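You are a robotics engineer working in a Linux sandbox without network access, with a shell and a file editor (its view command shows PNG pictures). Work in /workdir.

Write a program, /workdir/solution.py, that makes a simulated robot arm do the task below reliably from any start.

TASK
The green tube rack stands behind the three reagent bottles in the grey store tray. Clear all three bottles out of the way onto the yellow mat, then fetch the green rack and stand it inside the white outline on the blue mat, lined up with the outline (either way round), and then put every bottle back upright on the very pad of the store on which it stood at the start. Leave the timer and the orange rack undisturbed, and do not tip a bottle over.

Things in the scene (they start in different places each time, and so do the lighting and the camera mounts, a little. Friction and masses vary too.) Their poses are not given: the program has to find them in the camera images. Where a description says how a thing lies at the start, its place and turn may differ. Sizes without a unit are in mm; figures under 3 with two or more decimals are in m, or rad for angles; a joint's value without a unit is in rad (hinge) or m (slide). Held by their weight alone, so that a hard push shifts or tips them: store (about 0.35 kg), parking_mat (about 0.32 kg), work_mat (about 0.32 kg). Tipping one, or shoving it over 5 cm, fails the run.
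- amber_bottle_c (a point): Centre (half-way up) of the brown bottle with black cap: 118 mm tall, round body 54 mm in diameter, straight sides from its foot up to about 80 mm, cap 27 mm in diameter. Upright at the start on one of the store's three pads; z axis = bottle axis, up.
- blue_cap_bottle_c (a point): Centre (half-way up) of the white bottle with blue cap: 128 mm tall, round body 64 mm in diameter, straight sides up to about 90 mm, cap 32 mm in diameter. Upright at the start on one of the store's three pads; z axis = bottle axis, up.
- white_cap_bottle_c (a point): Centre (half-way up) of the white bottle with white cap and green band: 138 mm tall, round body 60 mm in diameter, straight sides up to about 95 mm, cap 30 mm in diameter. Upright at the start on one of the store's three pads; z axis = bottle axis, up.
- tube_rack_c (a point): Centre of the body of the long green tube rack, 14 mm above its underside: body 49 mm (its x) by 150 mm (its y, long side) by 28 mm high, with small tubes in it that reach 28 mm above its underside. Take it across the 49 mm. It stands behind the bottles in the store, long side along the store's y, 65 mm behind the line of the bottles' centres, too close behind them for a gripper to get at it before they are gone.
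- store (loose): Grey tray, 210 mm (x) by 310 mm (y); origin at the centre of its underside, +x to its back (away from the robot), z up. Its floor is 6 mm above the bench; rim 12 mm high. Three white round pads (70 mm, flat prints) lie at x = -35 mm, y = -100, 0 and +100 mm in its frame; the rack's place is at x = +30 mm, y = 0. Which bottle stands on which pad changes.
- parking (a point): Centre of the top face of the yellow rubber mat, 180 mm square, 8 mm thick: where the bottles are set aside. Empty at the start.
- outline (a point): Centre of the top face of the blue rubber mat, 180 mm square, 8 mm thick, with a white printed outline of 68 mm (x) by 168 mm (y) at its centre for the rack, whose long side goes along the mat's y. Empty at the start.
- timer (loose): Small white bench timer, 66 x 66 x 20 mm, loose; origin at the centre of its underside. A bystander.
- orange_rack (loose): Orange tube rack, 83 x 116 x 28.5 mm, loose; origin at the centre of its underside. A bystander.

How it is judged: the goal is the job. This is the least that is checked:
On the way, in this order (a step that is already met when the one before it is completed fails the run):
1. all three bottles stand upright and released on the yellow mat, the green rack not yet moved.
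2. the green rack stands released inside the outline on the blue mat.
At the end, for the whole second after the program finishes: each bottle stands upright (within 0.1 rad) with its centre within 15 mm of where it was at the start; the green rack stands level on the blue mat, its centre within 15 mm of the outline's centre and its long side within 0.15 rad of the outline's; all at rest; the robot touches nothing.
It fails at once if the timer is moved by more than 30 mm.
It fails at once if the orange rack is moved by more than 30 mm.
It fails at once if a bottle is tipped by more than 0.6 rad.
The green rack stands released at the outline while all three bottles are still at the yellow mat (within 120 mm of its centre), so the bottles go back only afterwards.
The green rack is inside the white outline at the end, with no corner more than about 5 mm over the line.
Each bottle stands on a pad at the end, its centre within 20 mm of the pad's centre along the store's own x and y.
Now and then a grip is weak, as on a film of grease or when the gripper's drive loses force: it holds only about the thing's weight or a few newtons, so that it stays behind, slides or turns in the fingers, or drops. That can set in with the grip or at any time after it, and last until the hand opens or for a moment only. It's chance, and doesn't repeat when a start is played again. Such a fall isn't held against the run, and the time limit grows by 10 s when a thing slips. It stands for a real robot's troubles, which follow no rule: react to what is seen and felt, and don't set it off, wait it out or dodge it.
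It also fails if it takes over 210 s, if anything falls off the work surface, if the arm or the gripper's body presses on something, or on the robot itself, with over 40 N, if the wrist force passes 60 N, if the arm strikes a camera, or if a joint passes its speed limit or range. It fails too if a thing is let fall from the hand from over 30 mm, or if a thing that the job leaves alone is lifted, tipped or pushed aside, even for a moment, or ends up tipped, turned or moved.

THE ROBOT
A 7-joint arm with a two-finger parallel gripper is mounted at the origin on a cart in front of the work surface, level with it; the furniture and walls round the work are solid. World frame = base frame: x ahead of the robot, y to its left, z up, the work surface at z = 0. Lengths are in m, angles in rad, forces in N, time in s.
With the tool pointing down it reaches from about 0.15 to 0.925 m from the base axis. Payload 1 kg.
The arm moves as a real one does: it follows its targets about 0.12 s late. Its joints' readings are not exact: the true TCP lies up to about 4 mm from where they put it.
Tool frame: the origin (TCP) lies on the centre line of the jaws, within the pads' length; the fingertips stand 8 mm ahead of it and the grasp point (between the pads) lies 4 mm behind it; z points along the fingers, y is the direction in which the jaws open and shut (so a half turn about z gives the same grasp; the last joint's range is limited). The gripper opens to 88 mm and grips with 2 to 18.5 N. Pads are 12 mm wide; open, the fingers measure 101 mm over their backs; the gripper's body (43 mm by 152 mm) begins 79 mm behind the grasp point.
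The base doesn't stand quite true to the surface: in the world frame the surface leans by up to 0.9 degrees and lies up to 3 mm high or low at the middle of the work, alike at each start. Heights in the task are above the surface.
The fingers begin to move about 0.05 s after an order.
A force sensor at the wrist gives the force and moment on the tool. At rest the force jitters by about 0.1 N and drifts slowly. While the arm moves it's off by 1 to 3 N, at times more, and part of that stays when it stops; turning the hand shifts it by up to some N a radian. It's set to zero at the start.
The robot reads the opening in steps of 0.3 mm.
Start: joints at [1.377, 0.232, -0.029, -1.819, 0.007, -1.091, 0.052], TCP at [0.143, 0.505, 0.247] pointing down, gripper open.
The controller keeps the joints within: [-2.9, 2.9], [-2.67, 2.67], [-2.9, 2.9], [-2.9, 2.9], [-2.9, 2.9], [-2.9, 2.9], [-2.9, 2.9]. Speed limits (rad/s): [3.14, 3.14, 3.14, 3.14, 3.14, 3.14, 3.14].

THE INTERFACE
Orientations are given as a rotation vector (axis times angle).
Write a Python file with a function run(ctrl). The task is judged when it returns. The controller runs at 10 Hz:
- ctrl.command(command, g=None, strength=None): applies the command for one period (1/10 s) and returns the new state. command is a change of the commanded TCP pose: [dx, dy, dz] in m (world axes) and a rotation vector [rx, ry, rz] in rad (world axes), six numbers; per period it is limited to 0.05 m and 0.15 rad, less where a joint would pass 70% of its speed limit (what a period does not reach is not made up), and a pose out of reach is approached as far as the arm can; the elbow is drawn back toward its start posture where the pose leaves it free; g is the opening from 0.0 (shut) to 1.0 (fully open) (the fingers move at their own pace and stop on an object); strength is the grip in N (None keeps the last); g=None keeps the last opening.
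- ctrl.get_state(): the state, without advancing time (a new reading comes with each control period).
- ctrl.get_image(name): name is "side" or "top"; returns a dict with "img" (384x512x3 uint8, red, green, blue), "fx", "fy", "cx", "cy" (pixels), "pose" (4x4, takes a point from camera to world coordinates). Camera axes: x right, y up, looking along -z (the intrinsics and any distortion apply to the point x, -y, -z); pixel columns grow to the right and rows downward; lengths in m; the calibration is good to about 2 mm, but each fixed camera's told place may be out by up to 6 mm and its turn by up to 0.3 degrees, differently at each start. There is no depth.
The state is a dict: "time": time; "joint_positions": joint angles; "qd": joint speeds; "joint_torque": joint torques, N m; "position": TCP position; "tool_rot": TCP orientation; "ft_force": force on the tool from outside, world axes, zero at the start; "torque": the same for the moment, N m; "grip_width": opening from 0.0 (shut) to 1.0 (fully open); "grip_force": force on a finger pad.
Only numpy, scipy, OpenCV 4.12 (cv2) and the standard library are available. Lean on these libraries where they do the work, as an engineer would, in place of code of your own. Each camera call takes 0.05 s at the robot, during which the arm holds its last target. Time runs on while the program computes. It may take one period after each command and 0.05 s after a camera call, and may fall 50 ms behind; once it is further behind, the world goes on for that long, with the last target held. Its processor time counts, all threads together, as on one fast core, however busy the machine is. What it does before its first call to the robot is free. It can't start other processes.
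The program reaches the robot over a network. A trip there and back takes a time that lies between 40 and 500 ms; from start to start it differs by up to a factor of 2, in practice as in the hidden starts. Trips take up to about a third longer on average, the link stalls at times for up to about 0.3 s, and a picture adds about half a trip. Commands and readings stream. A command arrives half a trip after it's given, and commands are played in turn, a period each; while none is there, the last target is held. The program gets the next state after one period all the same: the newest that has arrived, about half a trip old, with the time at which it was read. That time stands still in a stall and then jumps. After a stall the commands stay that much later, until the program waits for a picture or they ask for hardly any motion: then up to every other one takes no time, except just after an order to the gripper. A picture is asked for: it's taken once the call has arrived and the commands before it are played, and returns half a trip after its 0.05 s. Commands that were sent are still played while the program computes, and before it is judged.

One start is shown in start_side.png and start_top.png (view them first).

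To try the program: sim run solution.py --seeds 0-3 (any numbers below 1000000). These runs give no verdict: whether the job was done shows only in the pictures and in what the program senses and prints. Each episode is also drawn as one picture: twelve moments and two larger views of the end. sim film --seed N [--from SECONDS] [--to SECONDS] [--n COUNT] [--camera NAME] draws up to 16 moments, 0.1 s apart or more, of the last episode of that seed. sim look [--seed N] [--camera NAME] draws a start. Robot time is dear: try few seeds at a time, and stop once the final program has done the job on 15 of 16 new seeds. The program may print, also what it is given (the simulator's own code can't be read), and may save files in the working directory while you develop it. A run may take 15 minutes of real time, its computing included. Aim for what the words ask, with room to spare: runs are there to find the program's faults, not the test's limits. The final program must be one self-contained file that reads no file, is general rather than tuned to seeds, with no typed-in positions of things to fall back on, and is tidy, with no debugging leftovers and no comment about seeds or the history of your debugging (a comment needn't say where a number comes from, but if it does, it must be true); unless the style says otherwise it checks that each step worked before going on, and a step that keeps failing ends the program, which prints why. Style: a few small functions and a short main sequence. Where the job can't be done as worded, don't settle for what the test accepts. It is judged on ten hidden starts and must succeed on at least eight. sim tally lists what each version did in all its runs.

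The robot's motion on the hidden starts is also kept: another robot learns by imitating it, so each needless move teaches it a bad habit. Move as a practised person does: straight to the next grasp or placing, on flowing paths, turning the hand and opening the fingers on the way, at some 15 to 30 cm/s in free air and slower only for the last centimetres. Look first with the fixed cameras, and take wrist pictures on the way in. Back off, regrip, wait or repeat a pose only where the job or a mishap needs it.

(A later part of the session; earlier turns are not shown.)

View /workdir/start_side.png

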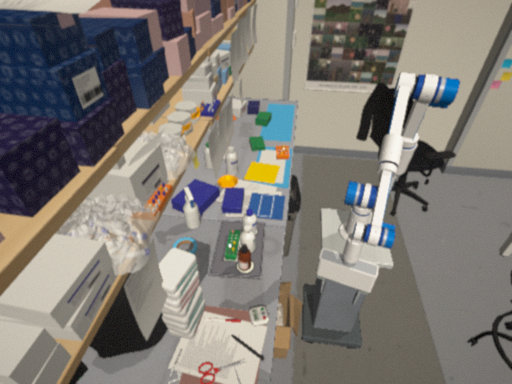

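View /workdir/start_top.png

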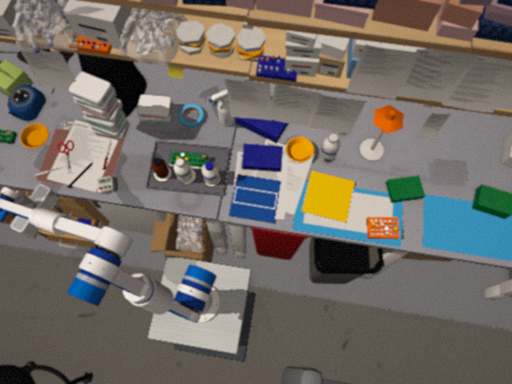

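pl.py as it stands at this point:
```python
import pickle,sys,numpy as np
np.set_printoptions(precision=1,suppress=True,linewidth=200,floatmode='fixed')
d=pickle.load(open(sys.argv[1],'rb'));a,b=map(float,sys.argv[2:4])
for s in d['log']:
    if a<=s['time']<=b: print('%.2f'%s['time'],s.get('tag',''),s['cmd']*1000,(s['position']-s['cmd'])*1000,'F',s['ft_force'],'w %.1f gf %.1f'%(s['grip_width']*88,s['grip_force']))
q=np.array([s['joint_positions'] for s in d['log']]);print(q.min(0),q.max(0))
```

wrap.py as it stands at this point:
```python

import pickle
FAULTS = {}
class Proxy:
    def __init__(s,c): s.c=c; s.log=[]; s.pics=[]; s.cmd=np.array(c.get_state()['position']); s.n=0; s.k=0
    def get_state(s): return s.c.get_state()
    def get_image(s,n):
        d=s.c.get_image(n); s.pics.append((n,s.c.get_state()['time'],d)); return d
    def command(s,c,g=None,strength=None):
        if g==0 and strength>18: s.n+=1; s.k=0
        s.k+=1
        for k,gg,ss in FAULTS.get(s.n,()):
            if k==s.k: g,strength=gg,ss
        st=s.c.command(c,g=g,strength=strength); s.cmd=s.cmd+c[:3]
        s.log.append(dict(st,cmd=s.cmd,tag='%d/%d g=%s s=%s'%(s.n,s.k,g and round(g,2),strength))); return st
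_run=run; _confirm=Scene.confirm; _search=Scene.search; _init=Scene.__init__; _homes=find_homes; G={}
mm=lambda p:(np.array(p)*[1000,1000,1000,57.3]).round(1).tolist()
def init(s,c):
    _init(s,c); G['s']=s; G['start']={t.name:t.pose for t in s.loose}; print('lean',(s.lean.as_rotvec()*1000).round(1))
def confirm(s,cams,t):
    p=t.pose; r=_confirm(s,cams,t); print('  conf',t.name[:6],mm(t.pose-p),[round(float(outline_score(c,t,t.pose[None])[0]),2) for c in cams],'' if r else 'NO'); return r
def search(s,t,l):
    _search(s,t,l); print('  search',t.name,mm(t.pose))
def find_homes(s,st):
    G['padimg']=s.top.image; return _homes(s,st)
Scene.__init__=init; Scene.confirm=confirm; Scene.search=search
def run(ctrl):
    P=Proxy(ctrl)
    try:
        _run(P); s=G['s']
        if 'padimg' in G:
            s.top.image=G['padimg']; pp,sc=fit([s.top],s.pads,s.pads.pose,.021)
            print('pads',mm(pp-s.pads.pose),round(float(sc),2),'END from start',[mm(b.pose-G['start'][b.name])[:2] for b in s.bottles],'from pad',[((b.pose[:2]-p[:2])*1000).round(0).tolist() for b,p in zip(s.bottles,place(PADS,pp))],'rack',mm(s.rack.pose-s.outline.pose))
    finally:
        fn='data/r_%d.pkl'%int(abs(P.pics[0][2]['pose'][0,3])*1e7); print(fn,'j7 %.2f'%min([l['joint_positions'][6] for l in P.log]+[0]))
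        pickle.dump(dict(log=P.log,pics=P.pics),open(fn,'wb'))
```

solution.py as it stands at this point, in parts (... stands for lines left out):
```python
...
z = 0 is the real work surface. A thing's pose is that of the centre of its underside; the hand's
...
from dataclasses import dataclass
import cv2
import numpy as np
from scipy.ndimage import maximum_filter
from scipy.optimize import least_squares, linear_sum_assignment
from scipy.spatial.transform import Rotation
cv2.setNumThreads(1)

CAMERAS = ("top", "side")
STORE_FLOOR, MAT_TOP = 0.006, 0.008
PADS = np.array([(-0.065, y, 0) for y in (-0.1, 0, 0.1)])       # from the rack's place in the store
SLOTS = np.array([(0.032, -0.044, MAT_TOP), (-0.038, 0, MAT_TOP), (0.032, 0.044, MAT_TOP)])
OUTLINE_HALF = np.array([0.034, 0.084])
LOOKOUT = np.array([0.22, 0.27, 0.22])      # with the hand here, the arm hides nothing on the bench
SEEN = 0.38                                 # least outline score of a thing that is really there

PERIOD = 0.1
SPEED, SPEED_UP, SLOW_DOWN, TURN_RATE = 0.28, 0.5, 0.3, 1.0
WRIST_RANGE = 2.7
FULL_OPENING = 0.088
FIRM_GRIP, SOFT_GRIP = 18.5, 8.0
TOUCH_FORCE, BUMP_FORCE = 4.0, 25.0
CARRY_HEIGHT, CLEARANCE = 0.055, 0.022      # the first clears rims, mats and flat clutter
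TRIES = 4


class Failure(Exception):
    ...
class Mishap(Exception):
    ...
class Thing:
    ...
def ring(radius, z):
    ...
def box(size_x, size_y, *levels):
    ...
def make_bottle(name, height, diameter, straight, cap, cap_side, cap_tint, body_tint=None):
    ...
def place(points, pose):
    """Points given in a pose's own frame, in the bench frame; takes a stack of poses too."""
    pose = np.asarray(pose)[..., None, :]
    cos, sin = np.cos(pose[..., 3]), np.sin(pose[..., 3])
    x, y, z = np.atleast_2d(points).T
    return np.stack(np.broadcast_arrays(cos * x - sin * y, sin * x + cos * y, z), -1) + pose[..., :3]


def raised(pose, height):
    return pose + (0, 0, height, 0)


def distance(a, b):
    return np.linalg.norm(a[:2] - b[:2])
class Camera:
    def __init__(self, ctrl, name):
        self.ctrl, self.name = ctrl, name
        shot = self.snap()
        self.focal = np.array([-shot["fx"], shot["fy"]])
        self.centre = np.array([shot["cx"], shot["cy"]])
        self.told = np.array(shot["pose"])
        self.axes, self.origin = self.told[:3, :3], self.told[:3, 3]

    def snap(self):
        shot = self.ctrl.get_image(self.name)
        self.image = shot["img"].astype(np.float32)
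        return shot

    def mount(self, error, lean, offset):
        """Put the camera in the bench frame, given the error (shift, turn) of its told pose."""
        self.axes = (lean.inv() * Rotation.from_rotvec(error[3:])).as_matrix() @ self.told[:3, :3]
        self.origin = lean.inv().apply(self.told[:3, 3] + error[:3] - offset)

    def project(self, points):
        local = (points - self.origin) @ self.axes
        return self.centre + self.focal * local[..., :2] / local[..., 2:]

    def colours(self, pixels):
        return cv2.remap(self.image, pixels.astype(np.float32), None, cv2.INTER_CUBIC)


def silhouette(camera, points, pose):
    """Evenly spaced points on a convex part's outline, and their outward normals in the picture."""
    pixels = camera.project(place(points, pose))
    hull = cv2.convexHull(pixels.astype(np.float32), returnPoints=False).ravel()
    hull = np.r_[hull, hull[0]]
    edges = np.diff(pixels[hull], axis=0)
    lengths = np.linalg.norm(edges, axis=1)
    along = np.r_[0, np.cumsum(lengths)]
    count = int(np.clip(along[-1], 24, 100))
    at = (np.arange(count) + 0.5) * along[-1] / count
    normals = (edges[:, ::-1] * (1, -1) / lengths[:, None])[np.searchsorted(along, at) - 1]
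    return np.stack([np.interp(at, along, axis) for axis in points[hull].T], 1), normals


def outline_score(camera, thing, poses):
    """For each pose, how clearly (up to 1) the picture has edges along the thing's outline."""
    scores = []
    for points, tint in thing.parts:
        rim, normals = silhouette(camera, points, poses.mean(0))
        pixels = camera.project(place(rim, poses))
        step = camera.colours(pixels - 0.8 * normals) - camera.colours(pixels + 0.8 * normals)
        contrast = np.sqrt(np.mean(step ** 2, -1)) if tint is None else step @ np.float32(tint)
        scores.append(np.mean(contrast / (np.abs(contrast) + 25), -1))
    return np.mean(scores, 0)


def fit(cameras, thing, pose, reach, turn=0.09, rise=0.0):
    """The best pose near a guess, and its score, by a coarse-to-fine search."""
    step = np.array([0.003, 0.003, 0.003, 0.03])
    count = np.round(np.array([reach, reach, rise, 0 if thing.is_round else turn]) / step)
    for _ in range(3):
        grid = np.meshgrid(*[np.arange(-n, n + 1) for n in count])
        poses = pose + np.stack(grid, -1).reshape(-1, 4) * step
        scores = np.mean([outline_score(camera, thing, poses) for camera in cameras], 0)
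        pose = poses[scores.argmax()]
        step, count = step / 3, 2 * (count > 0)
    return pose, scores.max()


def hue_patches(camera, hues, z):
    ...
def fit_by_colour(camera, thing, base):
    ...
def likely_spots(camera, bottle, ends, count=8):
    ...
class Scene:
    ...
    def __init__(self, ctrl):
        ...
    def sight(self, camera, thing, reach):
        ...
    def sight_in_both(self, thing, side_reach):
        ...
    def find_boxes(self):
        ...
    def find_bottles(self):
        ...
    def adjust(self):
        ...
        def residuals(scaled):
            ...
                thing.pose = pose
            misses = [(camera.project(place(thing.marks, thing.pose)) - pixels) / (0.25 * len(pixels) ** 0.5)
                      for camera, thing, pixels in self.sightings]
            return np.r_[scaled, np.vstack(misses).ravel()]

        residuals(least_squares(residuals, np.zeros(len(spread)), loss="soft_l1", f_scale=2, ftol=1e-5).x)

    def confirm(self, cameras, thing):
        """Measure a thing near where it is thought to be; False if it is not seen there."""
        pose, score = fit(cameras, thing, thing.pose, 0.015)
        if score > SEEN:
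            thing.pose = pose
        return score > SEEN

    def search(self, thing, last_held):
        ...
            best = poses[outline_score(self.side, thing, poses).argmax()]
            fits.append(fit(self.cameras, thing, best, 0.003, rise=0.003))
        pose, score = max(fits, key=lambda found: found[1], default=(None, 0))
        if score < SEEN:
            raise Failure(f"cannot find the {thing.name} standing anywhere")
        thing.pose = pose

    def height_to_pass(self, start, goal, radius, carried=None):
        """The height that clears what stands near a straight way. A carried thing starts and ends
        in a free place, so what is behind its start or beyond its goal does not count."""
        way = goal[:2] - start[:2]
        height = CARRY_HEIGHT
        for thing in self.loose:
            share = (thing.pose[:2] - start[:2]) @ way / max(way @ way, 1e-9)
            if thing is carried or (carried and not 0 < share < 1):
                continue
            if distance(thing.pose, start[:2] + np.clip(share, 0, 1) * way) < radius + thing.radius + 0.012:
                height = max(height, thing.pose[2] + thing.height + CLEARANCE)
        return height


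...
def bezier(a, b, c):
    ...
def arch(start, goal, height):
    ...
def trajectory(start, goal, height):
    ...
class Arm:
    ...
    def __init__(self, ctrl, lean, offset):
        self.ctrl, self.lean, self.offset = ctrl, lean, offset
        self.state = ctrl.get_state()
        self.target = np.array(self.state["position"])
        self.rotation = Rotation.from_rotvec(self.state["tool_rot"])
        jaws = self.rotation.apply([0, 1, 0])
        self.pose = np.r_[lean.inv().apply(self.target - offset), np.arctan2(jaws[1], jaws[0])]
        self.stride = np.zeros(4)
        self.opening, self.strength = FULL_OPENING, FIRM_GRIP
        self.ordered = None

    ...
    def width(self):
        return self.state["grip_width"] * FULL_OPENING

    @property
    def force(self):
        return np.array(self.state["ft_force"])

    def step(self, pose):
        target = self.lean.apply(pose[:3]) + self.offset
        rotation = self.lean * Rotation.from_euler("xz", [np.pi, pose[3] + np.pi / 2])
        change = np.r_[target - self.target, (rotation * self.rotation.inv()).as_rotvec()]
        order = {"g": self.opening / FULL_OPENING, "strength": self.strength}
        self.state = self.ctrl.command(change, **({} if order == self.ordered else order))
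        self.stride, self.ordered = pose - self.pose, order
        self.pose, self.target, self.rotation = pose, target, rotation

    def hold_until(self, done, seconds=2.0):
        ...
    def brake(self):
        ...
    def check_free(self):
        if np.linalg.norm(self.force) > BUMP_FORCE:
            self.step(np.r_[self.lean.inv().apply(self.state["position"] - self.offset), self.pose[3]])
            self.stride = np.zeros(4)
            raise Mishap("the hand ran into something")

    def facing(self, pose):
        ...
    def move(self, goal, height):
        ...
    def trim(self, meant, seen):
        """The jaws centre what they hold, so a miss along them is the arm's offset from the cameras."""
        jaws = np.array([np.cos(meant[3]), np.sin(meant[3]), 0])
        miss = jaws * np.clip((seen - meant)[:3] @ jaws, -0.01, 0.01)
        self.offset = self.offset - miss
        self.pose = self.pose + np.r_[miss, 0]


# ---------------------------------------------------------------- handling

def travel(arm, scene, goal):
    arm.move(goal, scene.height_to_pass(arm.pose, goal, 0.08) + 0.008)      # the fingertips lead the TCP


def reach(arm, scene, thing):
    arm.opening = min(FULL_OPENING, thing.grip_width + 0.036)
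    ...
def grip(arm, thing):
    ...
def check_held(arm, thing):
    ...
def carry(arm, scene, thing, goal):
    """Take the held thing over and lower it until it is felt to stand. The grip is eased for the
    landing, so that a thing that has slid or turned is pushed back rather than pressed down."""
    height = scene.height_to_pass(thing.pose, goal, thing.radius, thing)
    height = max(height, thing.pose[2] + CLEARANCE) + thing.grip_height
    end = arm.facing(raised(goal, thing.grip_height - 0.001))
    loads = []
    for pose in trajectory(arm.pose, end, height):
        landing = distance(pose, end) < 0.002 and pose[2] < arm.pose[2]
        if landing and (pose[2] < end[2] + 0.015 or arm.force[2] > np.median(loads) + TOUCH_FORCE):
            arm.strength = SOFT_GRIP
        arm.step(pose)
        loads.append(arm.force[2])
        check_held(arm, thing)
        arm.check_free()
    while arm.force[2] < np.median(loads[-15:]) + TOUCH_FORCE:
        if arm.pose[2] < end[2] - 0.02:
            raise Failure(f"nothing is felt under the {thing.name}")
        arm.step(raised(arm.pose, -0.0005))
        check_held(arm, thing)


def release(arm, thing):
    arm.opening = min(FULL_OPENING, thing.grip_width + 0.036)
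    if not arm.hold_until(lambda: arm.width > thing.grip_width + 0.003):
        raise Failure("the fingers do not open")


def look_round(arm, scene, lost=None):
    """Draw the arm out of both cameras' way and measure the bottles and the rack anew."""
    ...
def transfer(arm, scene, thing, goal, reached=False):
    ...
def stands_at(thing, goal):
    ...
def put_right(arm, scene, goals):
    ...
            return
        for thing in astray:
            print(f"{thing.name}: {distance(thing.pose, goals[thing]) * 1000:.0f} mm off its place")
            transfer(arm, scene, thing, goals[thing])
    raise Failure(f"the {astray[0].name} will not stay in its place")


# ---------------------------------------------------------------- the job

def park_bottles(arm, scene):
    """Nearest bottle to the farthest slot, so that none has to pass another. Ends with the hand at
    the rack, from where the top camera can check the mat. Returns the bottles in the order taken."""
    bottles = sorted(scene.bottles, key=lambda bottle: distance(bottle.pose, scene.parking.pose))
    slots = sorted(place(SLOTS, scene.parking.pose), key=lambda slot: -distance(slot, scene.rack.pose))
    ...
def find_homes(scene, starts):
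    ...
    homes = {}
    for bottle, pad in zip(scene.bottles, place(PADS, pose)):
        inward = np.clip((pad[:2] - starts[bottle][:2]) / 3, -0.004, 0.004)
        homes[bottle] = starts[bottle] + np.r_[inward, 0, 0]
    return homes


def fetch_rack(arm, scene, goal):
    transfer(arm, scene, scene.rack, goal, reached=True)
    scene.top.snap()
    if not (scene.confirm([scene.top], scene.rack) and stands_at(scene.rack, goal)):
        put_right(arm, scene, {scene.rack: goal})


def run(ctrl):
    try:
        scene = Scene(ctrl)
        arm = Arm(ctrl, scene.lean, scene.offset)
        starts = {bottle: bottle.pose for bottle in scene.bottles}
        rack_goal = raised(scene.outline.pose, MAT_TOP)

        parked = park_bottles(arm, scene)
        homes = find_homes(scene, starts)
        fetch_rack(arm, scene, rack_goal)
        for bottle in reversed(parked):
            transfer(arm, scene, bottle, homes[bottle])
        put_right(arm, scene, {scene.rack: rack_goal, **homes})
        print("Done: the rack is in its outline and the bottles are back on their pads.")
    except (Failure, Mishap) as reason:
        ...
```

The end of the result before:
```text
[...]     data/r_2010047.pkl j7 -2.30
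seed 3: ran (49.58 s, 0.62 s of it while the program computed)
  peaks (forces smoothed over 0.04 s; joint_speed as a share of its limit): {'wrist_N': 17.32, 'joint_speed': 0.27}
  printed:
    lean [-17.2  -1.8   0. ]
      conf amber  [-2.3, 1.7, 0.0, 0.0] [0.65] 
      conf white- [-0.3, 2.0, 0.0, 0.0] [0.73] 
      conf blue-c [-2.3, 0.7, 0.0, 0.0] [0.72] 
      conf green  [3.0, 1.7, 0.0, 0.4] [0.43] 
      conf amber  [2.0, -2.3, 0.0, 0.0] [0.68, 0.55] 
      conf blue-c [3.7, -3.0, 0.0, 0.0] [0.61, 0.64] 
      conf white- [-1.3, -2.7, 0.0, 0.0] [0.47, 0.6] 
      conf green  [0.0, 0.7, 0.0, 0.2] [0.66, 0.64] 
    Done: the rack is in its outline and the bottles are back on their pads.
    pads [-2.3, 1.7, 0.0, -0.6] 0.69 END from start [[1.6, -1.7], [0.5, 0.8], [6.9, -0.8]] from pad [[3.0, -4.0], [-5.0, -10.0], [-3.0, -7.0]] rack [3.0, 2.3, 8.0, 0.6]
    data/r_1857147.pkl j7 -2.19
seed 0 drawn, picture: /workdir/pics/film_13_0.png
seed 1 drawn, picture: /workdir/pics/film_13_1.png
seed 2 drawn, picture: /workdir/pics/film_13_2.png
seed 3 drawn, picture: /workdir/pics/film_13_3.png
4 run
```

```bash
cd /workdir; cat > pl.py <<'E'
import pickle,sys,numpy as np
from scipy.spatial.transform import Rotation as R
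np.set_printoptions(precision=1,suppress=True,linewidth=200,floatmode='fixed')
d=pickle.load(open(sys.argv[1],'rb'));a,b=map(float,sys.argv[2:4])
for s in d['log']:
    if a<=s['time']<=b: print('%.2f'%s['time'],s.get('tag','').replace(' g=None s=None',''),s['cmd']*1000,(s['position']-s['cmd'])*1000,'tilt',R.from_rotvec(s['tool_rot']).apply([0,0,1])[:2]*1e3,'F',s['ft_force'],'w %.1f gf %.1f'%(s['grip_width']*88,s['grip_force']))
E
python3 pl.py data/r_2010047.pkl 4 8.6; echo; python3 pl.py data/r_2010047.pkl 25.5 29;echo; python3 pl.py data/r_2010047.pkl 68.5 72
```

View /workdir/pics/film_13_2.png

```text
4.00 1/2 [439.2 131.2 133.1] [-0.2  0.2  2.6] tilt [ 0.2 -7.0] F [ 0.3  0.4 -0.0] w 65.8 gf 0.0
4.10 1/3 [439.2 131.2 133.1] [-0.1  0.3  0.8] tilt [ 0.2 -6.9] F [ 0.2 -0.2 -0.0] w 55.9 gf 0.0
4.20 1/4 [439.2 131.2 133.1] [-0.2  0.2  0.2] tilt [-0.6 -7.3] F [-0.8 -0.1  0.5] w 38.2 gf 0.2
4.29 1/5 [439.2 131.2 133.1] [-0.1  0.2 -0.2] tilt [-1.0 -7.8] F [-0.5  0.2  1.7] w 28.6 gf 18.2
4.40 1/6 [439.2 131.3 136.3] [-0.1  0.1 -3.4] tilt [-0.7 -7.7] F [-0.3  0.1  0.5] w 28.6 gf 18.2
4.51 1/7 [439.2 131.3 144.1] [ -0.1  -0.1 -11.1] tilt [-0.4 -7.6] F [ 0.0  0.1 -0.8] w 28.6 gf 18.1
4.61 1/8 [439.2 131.4 156.6] [ -0.5  -0.3 -22.5] tilt [-0.8 -7.8] F [ 0.4 -0.4 -1.6] w 28.6 gf 18.1
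4.70 1/9 [439.8 124.8 171.8] [ -2.5   5.7 -33.7] tilt [-4.0 -8.9] F [-0.2 -0.5 -1.7] w 28.6 gf 18.1
4.73 1/10 [441.7 104.9 180.1] [ -4.4  25.6 -39.5] tilt [-4.1 -8.9] F [ 0.6 -0.3 -1.6] w 28.6 gf 18.1
4.88 1/11 [444.0  79.0 182.5] [ -5.1  50.6 -23.6] tilt [-0.8 -7.3] F [ 0.6 -0.1 -1.5] w 28.6 gf 18.1
4.99 1/12 [446.5  52.0 182.8] [ -6.0  74.5 -12.3] tilt [ 3.9 -5.4] F [-0.1 -0.3 -2.1] w 28.6 gf 18.1
5.11 1/13 [449.0  25.1 183.0] [-8.7 92.3 -7.4] tilt [-0.2 -5.9] F [ 0.0  0.1 -3.0] w 28.6 gf 18.2
5.20 1/14 [451.5  -1.9 183.2] [ -8.9 100.5  -3.0] tilt [ 0.5 -6.2] F [ 0.2  0.3 -3.0] w 28.6 gf 18.1
5.30 1/15 [453.9 -28.9 183.4] [ -8.1 101.7  -0.4] tilt [ 2.3 -6.7] F [-0.2  0.4 -2.7] w 28.6 gf 18.1
5.41 1/16 [456.4 -55.9 183.6] [-7.9 99.5  0.1] tilt [ 2.1 -6.9] F [-0.9  1.3 -2.2] w 28.6 gf 18.1
5.51 1/17 [458.9 -82.6 183.8] [-8.7 99.0  0.4] tilt [ 2.0 -6.5] F [-1.7  0.1 -1.9] w 28.6 gf 18.1
5.60 1/18 [ 461.1 -107.0  184.0] [-8.7 98.7  0.5] tilt [ 2.4 -6.5] F [-0.3  1.3 -1.3] w 28.6 gf 18.1
5.71 1/19 [ 463.1 -128.5  183.5] [-7.9 91.1  1.4] tilt [ 2.5 -6.5] F [ 1.3 -0.2 -1.7] w 28.6 gf 18.1
5.81 1/20 [ 464.8 -147.0  180.4] [-7.1 82.8  4.6] tilt [ 2.4 -6.6] F [ 0.4  0.2 -3.0] w 28.6 gf 18.1
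5.90 1/21 [ 466.1 -161.1  173.2] [-6.3 73.2 12.1] tilt [ 2.4 -6.8] F [ 0.6 -1.2 -1.7] w 28.6 gf 18.1
5.97 1/22 [ 466.6 -166.6  161.5] [-5.3 62.6 23.8] tilt [ 2.5 -7.0] F [-0.8  0.4 -1.9] w 28.6 gf 18.1
6.10 1/23 g=0.0 s=8.0 [ 466.6 -166.8  151.1] [-2.9 34.1 32.8] tilt [ 2.7 -7.3] F [-0.2  0.0 -2.0] w 28.6 gf 18.1
6.19 1/24 [ 466.6 -166.8  143.4] [-2.0 17.1 36.7] tilt [ 2.7 -8.1] F [-0.2 -0.2 -1.6] w 28.6 gf 18.1
6.31 1/25 [ 466.6 -166.9  138.6] [-0.4  3.4 32.0] tilt [ 3.6 -8.8] F [-0.2  0.0 -1.9] w 28.9 gf 7.8
6.39 1/26 [ 466.6 -166.9  136.5] [ 0.8  0.1 25.1] tilt [ 3.9 -8.7] F [-0.0 -0.2 -2.6] w 28.9 gf 7.8
6.51 1/27 [ 466.6 -166.9  136.0] [ 0.2  0.3 13.5] tilt [ 0.8 -7.2] F [ 0.1 -0.1 -1.9] w 28.9 gf 7.8
6.57 1/28 [ 466.6 -166.9  135.5] [0.1 0.5 9.5] tilt [ 0.1 -6.9] F [ 0.5  0.1 -2.3] w 28.9 gf 7.8
6.69 1/29 [ 466.6 -166.9  135.0] [0.1 0.6 4.2] tilt [-0.1 -6.5] F [-0.1  0.4  2.5] w 28.9 gf 7.9
6.78 1/30 g=0.75 s=8.0 [ 466.6 -166.9  135.0] [ 0.7 -0.4  4.0] tilt [ 1.1 -7.7] F [-3.0  1.4 13.9] w 28.9 gf 8.2
6.90 1/31 [ 466.6 -166.9  135.0] [ 1.6 -1.1  4.1] tilt [ 3.4 -8.6] F [-3.6  1.6 14.5] w 28.9 gf 8.3
6.98 1/32 [ 466.6 -166.9  135.0] [ 2.2 -1.3  4.1] tilt [ 4.4 -8.9] F [-3.8  1.8 15.8] w 28.9 gf 8.3
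7.11 1/33 [ 466.6 -166.9  135.0] [1.0 0.1 1.5] tilt [ 2.8 -7.3] F [0.0 0.3 0.1] w 40.6 gf 0.2
7.20 1/34 g=0.72 s=8.0 [ 466.6 -166.9  138.4] [ 0.4  0.3 -2.9] tilt [ 1.0 -7.1] F [ 0.0 -0.1  0.2] w 56.9 gf 0.0
7.30 1/35 [ 466.6 -166.8  146.4] [  0.3   0.1 -11.4] tilt [-0.0 -7.1] F [0.1 0.0 0.2] w 64.8 gf 0.0
7.40 1/36 [ 466.6 -166.2  159.2] [  0.2  -0.6 -24.5] tilt [-0.6 -7.0] F [-0.2  0.0  0.1] w 65.8 gf 0.0
7.51 1/37 [ 466.0 -154.0  170.8] [  0.4 -12.8 -34.6] tilt [-0.9 -6.9] F [ 0.4 -0.0 -0.4] w 63.5 gf 0.0
7.60 1/38 [ 465.0 -132.3  175.3] [  0.2 -34.1 -34.9] tilt [-3.1 -6.2] F [ 0.2 -0.2  0.1] w 63.2 gf 0.0
7.69 1/39 [ 463.8 -105.7  176.0] [  1.7 -60.6 -26.9] tilt [-2.4 -6.3] F [-0.1 -0.2 -0.5] w 62.9 gf 0.0
7.79 1/40 [462.5 -78.4 175.8] [  3.4 -84.6 -14.2] tilt [ 0.2 -7.4] F [-0.5 -0.1  0.1] w 62.9 gf 0.0
7.91 1/41 [461.3 -51.1 175.6] [  5.8 -95.6  -2.3] tilt [ 5.0 -8.5] F [-0.9 -1.1  0.7] w 62.9 gf 0.0
8.01 1/42 [460.0 -23.8 175.4] [  6.5 -99.8   1.8] tilt [ 5.8 -8.1] F [-0.2  0.0  1.2] w 62.9 gf 0.0
8.08 1/43 [458.7   3.4 175.2] [   6.6 -107.2    2.6] tilt [ 4.4 -7.4] F [-0.3  0.4  0.8] w 62.9 gf 0.0
8.21 1/44 [457.5  30.7 174.9] [   6.1 -100.4    2.8] tilt [ 3.4 -7.0] F [-0.7 -0.3 -0.2] w 62.9 gf 0.0
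8.29 1/45 [456.2  58.0 174.7] [   6.3 -104.8    2.8] tilt [ 3.3 -6.9] F [-0.9  0.3 -0.2] w 62.9 gf 0.0
8.39 1/46 [455.0  85.3 174.5] [   6.4 -104.8    2.8] tilt [ 3.3 -6.8] F [ 0.9  0.0 -0.8] w 62.9 gf 0.0
8.50 1/47 [453.7 112.6 174.3] [   6.3 -102.4    2.8] tilt [ 3.3 -6.7] F [ 0.5 -1.1 -0.3] w 62.9 gf 0.0
8.57 1/48 [452.5 139.7 174.1] [   6.7 -111.4    2.9] tilt [ 3.2 -6.6] F [ 0.7 -0.4 -0.6] w 62.9 gf 0.0

25.55 4/35 [ 503.4 -393.9  184.4] [ 2.0 86.9  2.1] tilt [ 2.7 -9.2] F [-0.0 -0.0 -0.8] w 47.6 gf 18.5
25.65 4/36 [ 502.8 -421.3  183.4] [ 2.0 86.9  3.3] tilt [ 2.5 -9.4] F [ 0.1  0.5 -0.1] w 47.6 gf 18.5
25.76 4/37 [ 502.2 -446.9  174.2] [ 1.9 82.8 12.7] tilt [ 2.3 -9.5] F [ 1.4 -0.9 -0.5] w 47.6 gf 18.5
25.86 4/38 [ 502.0 -458.3  150.3] [ 1.6 66.8 36.7] tilt [ 2.6 -9.3] F [ 0.1 -0.5 -1.1] w 47.6 gf 18.5
25.95 4/39 [ 502.0 -458.5  124.7] [ 1.4 41.8 60.8] tilt [  3.7 -10.5] F [-0.4 -0.1 -0.7] w 47.6 gf 18.5
26.07 4/40 [ 502.0 -458.7  102.0] [ 0.8 13.8 72.3] tilt [  5.0 -13.0] F [-0.7 -0.7  0.7] w 47.6 gf 18.5
26.16 4/41 [ 502.0 -458.9   82.2] [ 0.2  2.2 72.8] tilt [  4.5 -13.0] F [-0.3 -0.6 -1.6] w 47.6 gf 18.5
26.25 4/42 [ 502.0 -459.0   65.3] [ 0.5 -0.7 67.5] tilt [  4.0 -12.0] F [-0.7 -0.6 -0.8] w 47.6 gf 18.5
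26.36 4/43 [ 502.1 -459.1   51.2] [ 0.6 -0.5 56.5] tilt [  3.0 -10.6] F [ 0.1  0.2 -1.6] w 47.6 gf 18.5
26.37 4/44 [ 502.1 -459.2   40.1] [ 0.7 -0.4 65.9] tilt [  2.9 -10.6] F [ 0.1  0.2 -1.9] w 47.6 gf 18.5
26.52 4/45 g=0.0 s=8.0 [ 502.1 -459.3   31.9] [ 0.9 -0.5 44.2] tilt [  2.7 -10.6] F [ 0.2 -0.1 -0.8] w 47.6 gf 18.5
26.66 4/46 [ 502.1 -459.3   26.6] [ 0.5  0.2 30.2] tilt [ 1.0 -8.4] F [ 0.4  0.6 -0.9] w 47.6 gf 18.5
26.75 4/47 [ 502.1 -459.3   23.9] [ 0.8 -0.2 23.9] tilt [ 1.9 -9.0] F [ 0.1 -0.4 -0.5] w 47.6 gf 8.0
26.83 4/48 [ 502.1 -459.3   23.4] [ 0.6 -0.2 16.3] tilt [ 1.7 -8.6] F [ 0.0 -0.1 -0.8] w 47.6 gf 8.0
26.96 4/49 [ 502.1 -459.3   22.9] [ 0.3 -0.1  7.5] tilt [ 1.1 -7.7] F [-0.5 -0.1 -0.7] w 47.6 gf 8.0
27.06 4/50 [ 502.1 -459.3   22.4] [ 0.8 -1.0  6.7] tilt [ 2.2 -9.4] F [-1.7  3.2 13.4] w 47.6 gf 8.0
27.17 4/51 g=0.97 s=8.0 [ 502.1 -459.3   22.4] [ 1.4 -1.8  6.6] tilt [  4.0 -11.4] F [-2.2  3.3 15.6] w 47.6 gf 8.0
27.25 4/52 [ 502.1 -459.3   22.4] [ 1.7 -2.1  6.5] tilt [  4.6 -12.1] F [-2.2  3.6 16.6] w 47.6 gf 8.0
27.37 4/53 [ 502.1 -459.3   22.4] [ 2.4 -2.7  5.4] tilt [  6.8 -13.8] F [ 0.0 -0.0 -0.5] w 48.9 gf 0.0
27.43 4/54 [ 502.1 -459.3   22.4] [ 1.0 -0.9  2.4] tilt [ 3.1 -9.6] F [-0.8 -0.0  0.1] w 57.9 gf 0.0
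27.92 4/55 [ 502.1 -459.3   26.3] [-0.1  0.1 -4.3] tilt [-0.1 -6.5] F [-0.1 -0.1  0.2] w 85.1 gf 0.0
28.01 4/56 [ 502.1 -459.2   35.1] [ -0.1   0.0 -13.1] tilt [-0.2 -6.6] F [ 0.2  0.0 -0.0] w 85.1 gf 0.0
28.12 4/57 [ 502.1 -459.1   48.8] [ -0.4   0.3 -24.1] tilt [-1.1 -5.7] F [-0.2 -0.2 -0.0] w 85.1 gf 0.0
28.22 4/58 [ 502.0 -459.0   67.5] [ -1.2   0.9 -35.6] tilt [-2.4 -4.5] F [ 0.3 -0.7 -0.2] w 85.1 gf 0.0
28.31 4/59 [ 502.0 -458.8   91.1] [ -1.0   0.6 -47.7] tilt [-1.9 -4.9] F [-0.4 -0.3 -0.3] w 85.1 gf 0.0
28.36 4/60 [ 502.0 -458.6  118.7] [ -0.7   0.2 -67.1] tilt [-1.3 -5.4] F [ 0.1 -0.4  0.5] w 85.1 gf 0.0
28.48 4/61 [ 502.0 -458.2  146.6] [ -0.1  -0.4 -71.6] tilt [-0.1 -6.5] F [0.9 0.6 0.1] w 85.1 gf 0.0
28.59 4/62 [ 497.4 -446.1  170.2] [  4.9 -12.8 -76.7] tilt [ 1.5 -7.9] F [ 0.2 -0.2 -1.1] w 85.1 gf 0.0
28.72 4/63 [ 488.1 -421.9  179.8] [ 13.3 -36.0 -60.3] tilt [-1.8 -4.9] F [ 1.9 -0.2 -0.1] w 85.1 gf 0.0
28.82 4/64 [ 478.2 -395.9  182.1] [ 22.5 -60.3 -35.7] tilt [ 0.9 -7.5] F [ 0.9 -0.3  0.4] w 85.1 gf 0.0
28.91 4/65 [ 468.2 -369.9  183.5] [ 29.4 -76.8 -15.9] tilt [  5.2 -10.8] F [-0.3 -0.3  0.5] w 85.1 gf 0.0
29.00 4/66 [ 458.3 -343.9  184.8] [ 32.8 -82.7  -5.8] tilt [  5.4 -10.2] F [ 0.7 -0.2  1.0] w 85.1 gf 0.0

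68.53 7/90 [ 452.4 -311.5  186.6] [-32.9  81.8   4.9] tilt [-0.8 -8.8] F [ 0.2 -0.2 -0.5] w 85.1 gf 0.0
68.62 7/91 [ 462.6 -337.4  185.2] [-32.9  81.8   5.0] tilt [-0.9 -9.0] F [-0.5  0.5  0.2] w 85.1 gf 0.0
68.72 7/92 [ 472.8 -363.4  183.9] [-33.0  81.8   5.0] tilt [-1.1 -9.1] F [-0.2  1.3 -0.4] w 85.1 gf 0.0
68.83 7/93 [ 483.1 -389.4  182.5] [-32.1  79.6   4.9] tilt [-1.4 -9.2] F [ 0.2  1.6 -0.0] w 85.1 gf 0.0
68.94 7/94 [ 493.3 -415.3  181.0] [-31.3  77.5   4.9] tilt [-1.6 -9.3] F [0.4 1.1 0.9] w 85.1 gf 0.0
69.04 7/95 [ 503.2 -440.5  174.5] [-31.0  76.7  10.1] tilt [-1.8 -9.4] F [ 0.2 -0.3  0.6] w 85.1 gf 0.0
69.12 7/96 [ 510.1 -458.0  155.0] [-30.1  74.8  28.5] tilt [-1.7 -9.2] F [-0.2  1.0 -0.5] w 85.1 gf 0.0
69.20 7/97 [ 510.7 -459.8  128.8] [-22.0  55.0  53.3] tilt [-1.3 -9.3] F [-0.4  0.9  0.5] w 85.1 gf 0.0
69.33 7/98 [ 510.7 -460.0  105.3] [-8.8 21.9 68.3] tilt [  0.6 -11.6] F [0.1 0.1 1.4] w 85.1 gf 0.0
69.42 7/99 [ 510.7 -460.2   84.9] [-3.0  6.1 72.7] tilt [  0.7 -12.2] F [ 0.3  0.8 -0.1] w 85.1 gf 0.0
69.53 7/100 [ 510.7 -460.3   67.5] [-0.8  0.1 66.4] tilt [ -0.1 -11.1] F [-0.6 -0.2 -0.9] w 85.1 gf 0.0
69.62 7/101 [ 510.7 -460.4   53.0] [-0.3 -0.6 57.5] tilt [-0.9 -9.9] F [-0.5 -0.5 -0.1] w 85.1 gf 0.0
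69.74 7/102 [ 510.7 -460.5   41.5] [-0.2 -0.5 44.9] tilt [-1.3 -9.5] F [ 0.2 -0.5  0.8] w 85.1 gf 0.0
69.83 7/103 [ 510.7 -460.6   33.1] [-0.1 -0.5 37.3] tilt [-1.3 -9.5] F [ 0.0 -0.3 -0.8] w 85.1 gf 0.0
69.93 7/104 [ 510.7 -460.6   27.6] [ 0.1 -0.2 27.8] tilt [-0.8 -8.7] F [-0.3 -0.3 -0.4] w 85.1 gf 0.0
70.03 7/105 [ 510.7 -460.7   24.9] [ 0.1  0.1 18.6] tilt [-0.3 -7.9] F [-0.6 -0.1 -0.3] w 85.1 gf 0.0
70.14 8/1 g=0.0 s=18.5 [ 510.7 -460.7   24.9] [0.1 0.0 9.3] tilt [-0.0 -7.5] F [-0.4  0.4  0.2] w 85.1 gf 0.0
70.22 8/2 [ 510.7 -460.7   24.9] [ 0.0 -0.1  4.6] tilt [ 0.2 -7.3] F [-0.1  0.5 -0.1] w 85.1 gf 0.0
70.33 8/3 [ 510.7 -460.7   24.9] [-0.0 -0.1  1.3] tilt [ 0.4 -7.2] F [0.2 0.4 0.4] w 79.8 gf 0.0
70.41 8/4 [ 510.7 -460.7   24.9] [ 0.0 -0.1  0.6] tilt [ 0.5 -7.3] F [0.0 0.3 0.2] w 67.8 gf 0.0
70.53 8/5 [ 510.7 -460.7   24.9] [-0.2 -0.1 -0.2] tilt [-0.2 -6.8] F [0.0 0.4 1.7] w 47.6 gf 18.4
70.62 8/6 [ 510.7 -460.6   27.4] [-0.1 -0.2 -2.7] tilt [-0.3 -6.8] F [-0.4  0.2  1.4] w 47.6 gf 18.4
70.72 8/7 [ 510.7 -460.6   34.0] [-0.0 -0.2 -9.3] tilt [ 0.2 -7.0] F [-0.0 -0.0  0.2] w 47.6 gf 10.4
70.83 8/8 [ 510.7 -460.5   44.7] [  0.0   0.1 -19.9] tilt [ 0.3 -6.6] F [ 0.1 -0.2 -0.4] w 47.9 gf 4.7
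70.92 8/9 [ 510.4 -460.3   59.7] [  0.3   0.2 -32.5] tilt [-0.2 -6.1] F [-0.1 -0.3 -0.4] w 47.9 gf 4.7
71.03 8/10 [ 504.4 -459.3   70.2] [  5.5  -0.2 -36.5] tilt [-1.4 -5.1] F [-0.4 -0.6 -1.2] w 47.9 gf 4.7
71.14 8/11 [ 502.2 -459.1   56.5] [  7.5  -0.3 -11.0] tilt [-1.3 -5.1] F [ 0.6 -0.3 -0.4] w 46.6 gf 2.3
71.23 8/12 [ 502.1 -459.2   45.0] [ 7.5 -0.8 13.7] tilt [ 1.1 -7.3] F [-0.0 -0.5 -0.3] w 13.0 gf 0.0
71.33 8/13 g=1.0 s=18.5 [ 502.1 -459.1   48.8] [ 5.4 -2.0 18.9] tilt [  5.5 -11.5] F [ 0.0 -0.1  1.0] w 2.0 gf 0.0
71.44 8/14 [ 502.1 -459.1   57.2] [ 1.7 -1.3  2.2] tilt [  4.7 -10.7] F [-0.8  0.1  0.2] w 0.3 gf 0.0
71.53 8/15 [ 502.0 -459.0   70.4] [ -0.1   0.0 -20.2] tilt [ 0.4 -6.7] F [ 0.1  0.5 -0.6] w 4.7 gf 0.0
71.63 8/16 [ 502.0 -458.8   88.3] [ -0.7   0.5 -39.5] tilt [-1.9 -4.8] F [-0.1  0.3 -0.1] w 22.3 gf 0.0
71.72 8/17 [ 502.0 -458.6  111.0] [ -1.4   0.9 -57.1] tilt [-3.8 -3.3] F [-0.1  0.1  0.2] w 37.6 gf 0.0
71.83 8/18 [ 502.0 -458.4  137.9] [ -0.8   0.2 -68.2] tilt [-2.1 -4.8] F [ 0.3  0.0 -0.1] w 59.2 gf 0.0
71.94 8/19 [ 499.8 -452.4  163.8] [  2.1  -6.1 -73.7] tilt [-0.6 -6.0] F [ 0.4  1.9 -0.3] w 79.5 gf 0.0
```

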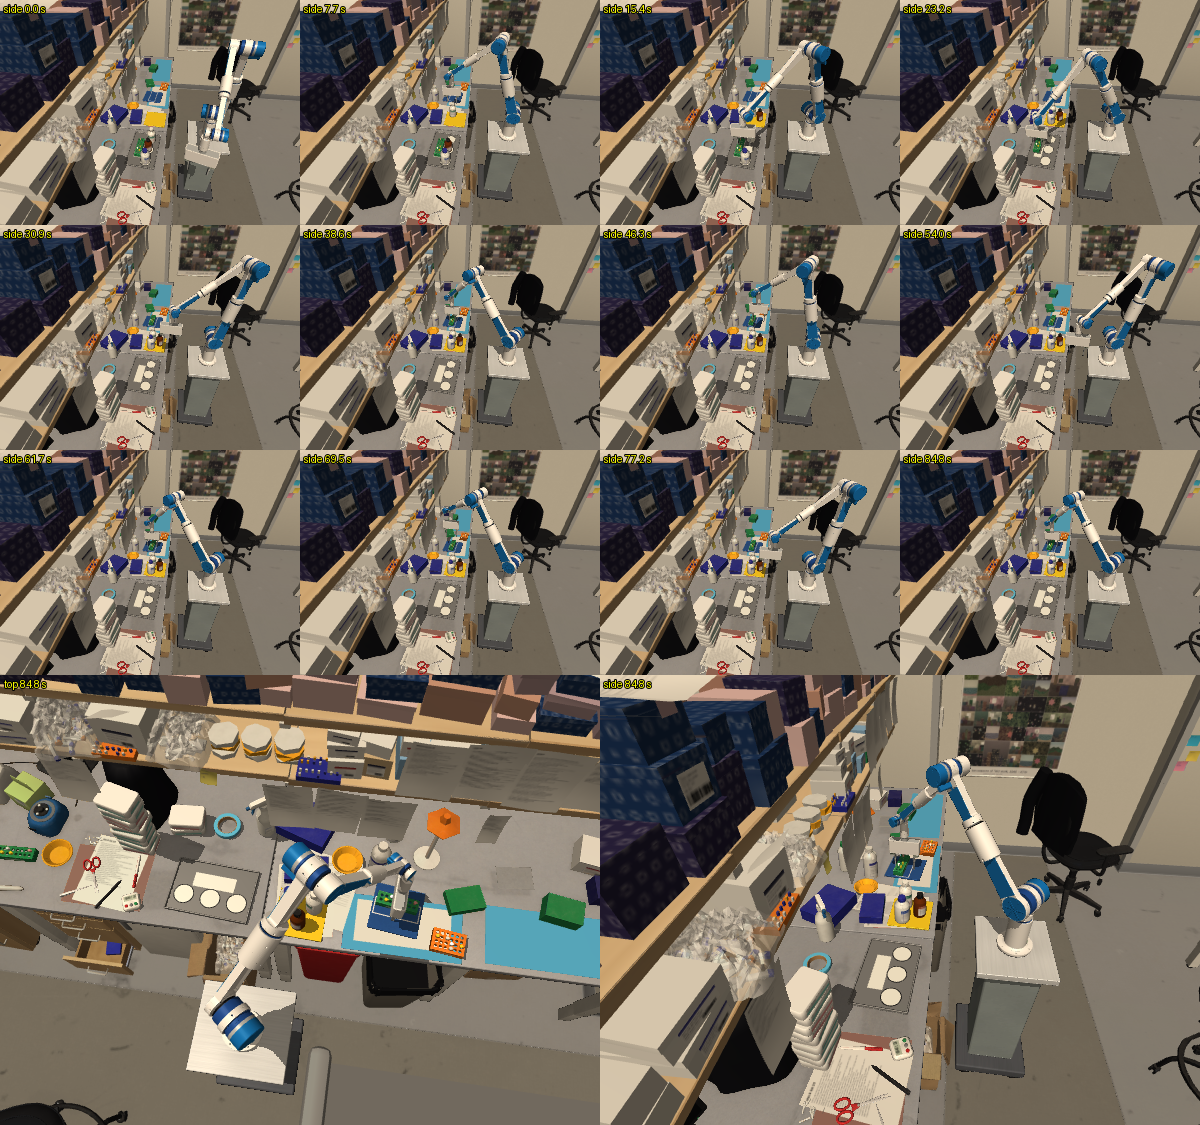

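```bash
cd /workdir; python3 - <<'E'
s=open('solution.py').read()
def rep(a,b):
    global s
    assert s.count(a)==1,a
    s=s.replace(a,b)
def between(a,b,new):
    global s
    i=s.index(a);j=s.index(b,i);s=s[:i]+new+s[j:]
rep('''SEEN = 0.38                                 # least outline score of a thing that is really there
''','''GLIMPSED, SEEN, CERTAIN = 0.25, 0.38, 0.5   # outline scores: half hidden, in view, beyond doubt
''')
rep("FIRM_GRIP, SOFT_GRIP = 18.5, 8.0","FIRM_GRIP, SOFT_GRIP = 18.5, 7.0")
between("    def confirm(","    def height_to_pass",'''    def snap(self):
        for camera in self.cameras:
            camera.snap()

    def confirm(self, cameras, thing, least=SEEN, near=None):
        """Measure a thing near where it is thought to be; False if it is not seen there."""
        pose, score = fit(cameras, thing, thing.pose if near is None else near, 0.015)
        if score > least:
            thing.pose = pose
        return score > least

    def level_under(self, thing, pose):
        """The height of what the thing would stand on at that place."""
        store = np.r_[place((-0.03, 0, 0), self.pads.pose)[0], self.pads.pose[3]]
        supports = [(store, (0.21, 0.31), STORE_FLOOR), (self.parking.pose, (0.18, 0.18), MAT_TOP),
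                    (self.outline.pose, (0.18, 0.18), MAT_TOP)]
        if thing is not self.rack:
            supports.append((self.rack.pose, (0.049, 0.15), self.rack.pose[2] + self.rack.height))
        return max((top for centre, size, top in supports
                    if np.all(np.abs(relative(pose[:3], centre)) < np.divide(size, 2) + 0.01)), default=0.0)

    def search(self, thing, ends):
        """Find a thing that may have ended up anywhere between two places."""
        if thing.is_round:
            others = [other for other in self.bottles if other is not thing]
            guesses = [pose for pose in likely_spots(self.top, thing, ends)
                       if all(distance(pose, other.pose) > 0.04 for other in others)]
        else:
            guesses = [fit_by_colour(self.top, thing, STORE_FLOOR)]
        fits = []
        for guess in guesses:
            sight_line = np.r_[self.top.origin - guess[:3] - (0, 0, thing.height), 0]
            guess = guess + sight_line / sight_line[2] * (self.level_under(thing, guess) - guess[2])
            fits.append(fit(self.cameras, thing, guess, 0.003))
        pose, score = max(fits, key=lambda found: found[1], default=(None, 0))
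        if score < SEEN:
            raise Failure(f"cannot find the {thing.name} standing anywhere")
        thing.pose = pose

''')
rep("        height = CARRY_HEIGHT\n","        height = min(CARRY_HEIGHT, np.linalg.norm(way))\n")
rep('''def raised(pose''','''def relative(points, pose):
    """The x and y of bench points in a pose's own frame."""
    return place(points - pose[:3], (0, 0, 0, -pose[3]))[:, :2]


def raised(pose''')
rep("reach, turn=0.09, rise=0.0)","reach, turn=0.09)")
rep("[reach, reach, rise, 0 if","[reach, reach, 0, 0 if")
between("        jaws = self.rotation","        self.stride",'''        jaws = self.rotation.apply([0, 1, 0])
        self.pose = np.r_[self.on_bench(self.target), np.arctan2(jaws[1], jaws[0])]
''')
rep('''    def step(self, pose):''','''    @property
    def measured(self):
        return np.r_[self.on_bench(self.state["position"]), self.pose[3]]

    def on_bench(self, position):
        return self.lean.inv().apply(position - self.offset)

    def step(self, pose):''')
rep('''np.r_[self.lean.inv().apply(self.state["position"] - self.offset), self.pose[3]]''','self.measured')
rep('''        self.pose = self.pose + np.r_[miss, 0]
''','''        self.pose = np.r_[self.on_bench(self.target), self.pose[3]]

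    def relevel(self, start, goal, rise):
        """Correct the bench's lean: a thing carried from start to goal touched down too high by rise."""
        way, middle = (goal - start)[:3], (goal + start)[:3] / 2
        if np.linalg.norm(way) > 0.2:
            slope = 0.7 * np.clip(rise, -0.005, 0.005) * way / (way @ way)
            lean = self.lean * Rotation.from_rotvec(np.cross(slope, (0, 0, 1)))
            self.lean, self.offset = lean, self.offset + self.lean.apply(middle) - lean.apply(middle)
            self.pose = np.r_[self.on_bench(self.target), self.pose[3]]
''')
between("def travel(","def grip(",'''def open_for(arm, thing):
    arm.opening = min(FULL_OPENING, thing.grip_width + 0.036)


def reach(arm, scene, thing):
    open_for(arm, thing)
    height = scene.height_to_pass(arm.pose, thing.pose, HAND_RADIUS) + FINGERTIP
    arm.move(raised(thing.pose, thing.grip_height), height)


''')
rep("FULL_OPENING = 0.088","FULL_OPENING, FINGERTIP, HAND_RADIUS = 0.088, 0.008, 0.08")
rep("raised(goal, thing.grip_height - 0.001)","raised(goal, thing.grip_height)")
between('''

def release(''',"# ---------------------------------------------------------------- the job",'''    rise = arm.measured[2] - end[2]
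    arm.step(raised(end, rise))     # take the pressure off, or the arm springs sideways as it lets go
    arm.relevel(thing.pose, goal, rise)


def release(arm, thing):
    open_for(arm, thing)
    if not arm.hold_until(lambda: arm.width > thing.grip_width + 0.002):
        raise Failure("the fingers do not open")


def withdraw_and_look(arm, scene):
    arm.move(np.r_[LOOKOUT, arm.pose[3]], LOOKOUT[2])
    scene.snap()


def measure_all(scene):
    for thing in scene.loose:
        if not scene.confirm(scene.cameras, thing):
            scene.search(thing, [thing.pose])


def recover(arm, scene, thing, ends, slipped):
    """Find a thing that got away. If it slipped near either end of its way, it may be in sight there."""
    open_for(arm, thing)
    arm.brake()
    near = min(ends, key=lambda end: distance(end, arm.pose))
    if slipped and distance(near, arm.pose) < 0.15:
        scene.snap()
        if any(scene.confirm([camera], thing, CERTAIN, near) for camera in scene.cameras):
            return
    withdraw_and_look(arm, scene)
    scene.search(thing, ends)
    measure_all(scene)


def transfer(arm, scene, thing, goal, reached=False):
    """Pick a thing up and stand it at the goal, fetching it again if it gets away."""
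    for attempt in range(TRIES):
        gripped = False
        try:
            if attempt or not reached:
                reach(arm, scene, thing)
            grip(arm, thing)
            gripped = True
            carry(arm, scene, thing, goal)
            release(arm, thing)
            thing.pose = goal
            return
        except Mishap as mishap:
            print(f"{arm.state['time']:.1f} s, {thing.name}: {mishap}")
            recover(arm, scene, thing, [thing.pose, goal], gripped)
            if stands_at(thing, goal):
                return
    raise Failure(f"could not move the {thing.name} in {TRIES} tries")


def stands_at(thing, goal):
    if thing.is_round:
        return distance(thing.pose, goal) < 0.008
    return np.all(np.abs(relative(place(thing.marks, thing.pose), goal)) < OUTLINE_HALF - 0.001)


def put_right(arm, scene, goals):
    """Look from aside and move whatever is off its goal, until all is in place."""
    aims = dict(goals)
    for attempt in range(TRIES):
        withdraw_and_look(arm, scene)
        measure_all(scene)
        astray = [thing for thing, goal in goals.items() if not stands_at(thing, goal)]
        if not astray:
            return
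        if attempt == TRIES - 1:
            raise Failure(f"the {astray[0].name} will not stay in its place")
        for thing in astray:
            miss = (thing.pose - goals[thing])[:2]
            print(f"{thing.name}: {np.linalg.norm(miss) * 1000:.0f} mm off its place")
            if attempt:         # a miss that comes back is aimed off for
                aims[thing] = aims[thing] - np.r_[miss.clip(-0.006, 0.006), 0, 0]
            transfer(arm, scene, thing, aims[thing])


''')
rep("LOOKOUT = np.array([0.22, 0.27, 0.22])","LOOKOUT = np.array([0.22, 0.27, 0.20])")
between("def fetch_rack","def run(",'''def fetch_rack(arm, scene, goal):
    """Stand the rack in the outline, and check it by its ends while the open hand is still round it."""
    rack = scene.rack
    for attempt in range(TRIES):
        transfer(arm, scene, rack, goal, reached=attempt == 0)
        scene.top.snap()
        if not scene.confirm([scene.top], rack, GLIMPSED):
            withdraw_and_look(arm, scene)
            measure_all(scene)
        if stands_at(rack, goal):
            return
        print(f"{rack.name}: {distance(rack.pose, goal) * 1000:.0f} mm off the outline's centre")
        arm.trim(goal, rack.pose)
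    raise Failure("the green rack will not stay inside the outline")


''')
open('solution.py','w').write(s)
w=open('wrap.py').read()
w=w.replace("def confirm(s,cams,t):","def confirm(s,cams,t,*a):").replace("_confirm(s,cams,t);","_confirm(s,cams,t,*a);")
w=w.replace("Scene.__init__=init;","""_rl=Arm.relevel; RISE=[]
def rl(s,a,b,r): RISE.append(round(float(r)*1e3,1)); _rl(s,a,b,r); G['lean']=(s.lean.as_rotvec()*1e3).round(1)
Arm.relevel=rl
Scene.__init__=init;""").replace("print(fn,'j7","print(RISE,G.get('lean'),fn,'j7")
open('wrap.py','w').write(w)
E
cat solution.py wrap.py > dev.py && sim run dev.py --seeds 2,4,5,7
```

```text
seed 2: ran (53.23 s, 0.84 s of it while the program computed)
  peaks (forces smoothed over 0.04 s; joint_speed as a share of its limit): {'wrist_N': 13.96, 'joint_speed': 0.27}
  printed:
    lean [-8.  -0.5  0. ]
      conf white- [-2.7, 0.3, 0.0, 0.0] [0.6] 
      conf amber  [-2.3, 1.3, 0.0, 0.0] [0.44] 
      conf blue-c [-2.3, 2.3, 0.0, 0.0] [0.69] 
      conf green  [7.3, -2.3, 0.0, 0.0] [0.41] 
      conf amber  [4.0, 1.0, 0.0, 0.0] [0.67, 0.63] 
      conf blue-c [3.3, 0.0, 0.0, 0.0] [0.62, 0.68] 
      conf white- [-0.7, -0.3, 0.0, 0.0] [0.44, 0.47] 
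      conf green  [0.3, 1.0, 0.0, 0.2] [0.67, 0.58] 
    Done: the rack is in its outline and the bottles are back on their pads.
    pads [-3.0, -1.3, 0.0, 0.0] 0.73 END from start [[0.5, -4.3], [4.1, 1.4], [3.2, 0.2]] from pad [[-3.0, 10.0], [4.0, 0.0], [4.0, -0.0]] rack [7.7, -1.3, 8.0, 0.2]
    [1.5, 0.8, 0.7, -0.2, 0.5, 0.5, -0.6] [-13.5  -0.9   0. ] data/r_2010047.pkl j7 -2.21
seed 4: ran (69.63 s, 0.96 s of it while the program computed)
  peaks (forces smoothed over 0.04 s; joint_speed as a share of its limit): {'wrist_N': 11.03, 'joint_speed': 0.25}
  printed:
    lean [-5.2 -1.9  0. ]
      conf blue-c [-4.7, 4.3, 0.0, 0.0] [0.7] 
      conf amber  [-6.3, 6.3, 0.0, 0.0] [0.62] 
      conf white- [-5.0, 6.3, 0.0, 0.0] [0.68] 
      conf green  [-2.3, 3.7, 0.0, 1.3] [0.49] 
      conf amber  [4.0, -7.0, 0.0, 0.0] [0.71, 0.59] 
      conf blue-c [0.7, -7.0, 0.0, 0.0] [0.64, 0.55] 
      conf white- [3.0, -6.0, 0.0, 0.0] [0.61, 0.48] 
      conf green  [0.7, 0.7, 0.0, -0.2] [0.72, 0.63] 
    amber bottle: 8 mm off its place
      conf amber  [-0.7, 1.3, 0.0, 0.0] [0.67, 0.56] 
      conf blue-c [0.0, 0.0, 0.0, 0.0] [0.65, 0.55] 
      conf white- [0.0, 0.0, 0.0, 0.0] [0.61, 0.49] 
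      conf green  [0.0, 0.0, 0.0, 0.0] [0.72, 0.63] 
    Done: the rack is in its outline and the bottles are back on their pads.
    pads [-4.3, 0.7, 0.0, 2.9] 0.49 END from start [[1.6, -8.1], [-0.3, -2.7], [0.7, -6.0]] from pad [[-1.0, -5.0], [-1.0, 11.0], [8.0, -6.0]] rack [-1.7, 4.3, 8.0, 1.1]
    [5.5, 1.9, 1.0, -0.4, 0.1, -0.2, -0.2, 0.8] [-13.2  -2.4  -0. ] data/r_1848317.pkl j7 -2.35
seed 5: ran (60.49 s, 0.95 s of it while the program computed)
  peaks (forces smoothed over 0.04 s; joint_speed as a share of its limit): {'wrist_N': 14.44, 'joint_speed': 0.26}
  printed:
    lean [-7.1 -1.7  0. ]
      conf amber  [-1.3, 4.3, 0.0, 0.0] [0.6] 
      conf blue-c [-1.7, 4.3, 0.0, 0.0] [0.75] 
      conf white- [-4.7, 6.0, 0.0, 0.0] [0.62] 
      conf green  [-3.0, 3.3, 0.0, 1.0] [0.53] 
      conf amber  [-0.7, -4.0, 0.0, 0.0] [0.69, 0.66] 
      conf blue-c [1.3, -7.0, 0.0, 0.0] [0.68, 0.65] 
      conf white- [2.7, -5.3, 0.0, 0.0] [0.6, 0.51] 
      conf green  [0.0, 0.0, 0.0, -1.1] [0.72, 0.71] 
    Done: the rack is in its outline and the bottles are back on their pads.
    pads [-3.0, -0.7, 0.0, 0.0] 0.72 END from start [[3.3, -7.0], [1.1, -8.1], [2.1, -5.7]] from pad [[-15.0, 2.0], [2.0, -5.0], [4.0, -5.0]] rack [-3.0, 3.3, 8.0, -0.2]
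    [3.2, 0.9, 0.6, -0.6, -0.3, -0.0, -0.4] [-13.1  -2.1  -0. ] data/r_2106489.pkl j7 -2.30
seed 7: ran (60.68 s, 0.73 s of it while the program computed)
  peaks (forces smoothed over 0.04 s; joint_speed as a share of its limit): {'wrist_N': 13.51, 'joint_speed': 0.26}
  printed:
    lean [-11.   -1.5   0. ]
      conf amber  [0.0, 2.0, 0.0, 0.0] [0.6] 
      conf white- [1.0, 2.7, 0.0, 0.0] [0.75] 
      conf blue-c [-1.3, 4.3, 0.0, 0.0] [0.7] 
      conf green  [0.7, 1.3, 0.0, 0.8] [0.45] 
      conf amber  [1.0, -1.7, 0.0, 0.0] [0.66, 0.53] 
      conf blue-c [1.7, -3.7, 0.0, 0.0] [0.62, 0.67] 
      conf white- [-3.0, -4.7, 0.0, 0.0] [0.41, 0.65] 
      conf green  [0.0, 0.3, 0.0, -0.2] [0.69, 0.65] 
    Done: the rack is in its outline and the bottles are back on their pads.
    pads [-2.3, 0.0, 0.0, 0.2] 0.72 END from start [[1.2, -2.7], [-3.0, -5.0], [3.8, -0.1]] from pad [[1.0, 0.0], [-3.0, -4.0], [-3.0, -11.0]] rack [0.7, 1.7, 8.0, 0.6]
    [1.2, 0.3, 0.7, -0.7, -0.4, -0.3, 0.0] [-13.2  -1.9   0. ] data/r_1857022.pkl j7 -2.35
seed 2 drawn, picture: /workdir/pics/film_17_2.png
seed 4 drawn, picture: /workdir/pics/film_17_4.png
seed 5 drawn, picture: /workdir/pics/film_17_5.png
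seed 7 drawn, picture: /workdir/pics/film_17_7.png
4 run
```

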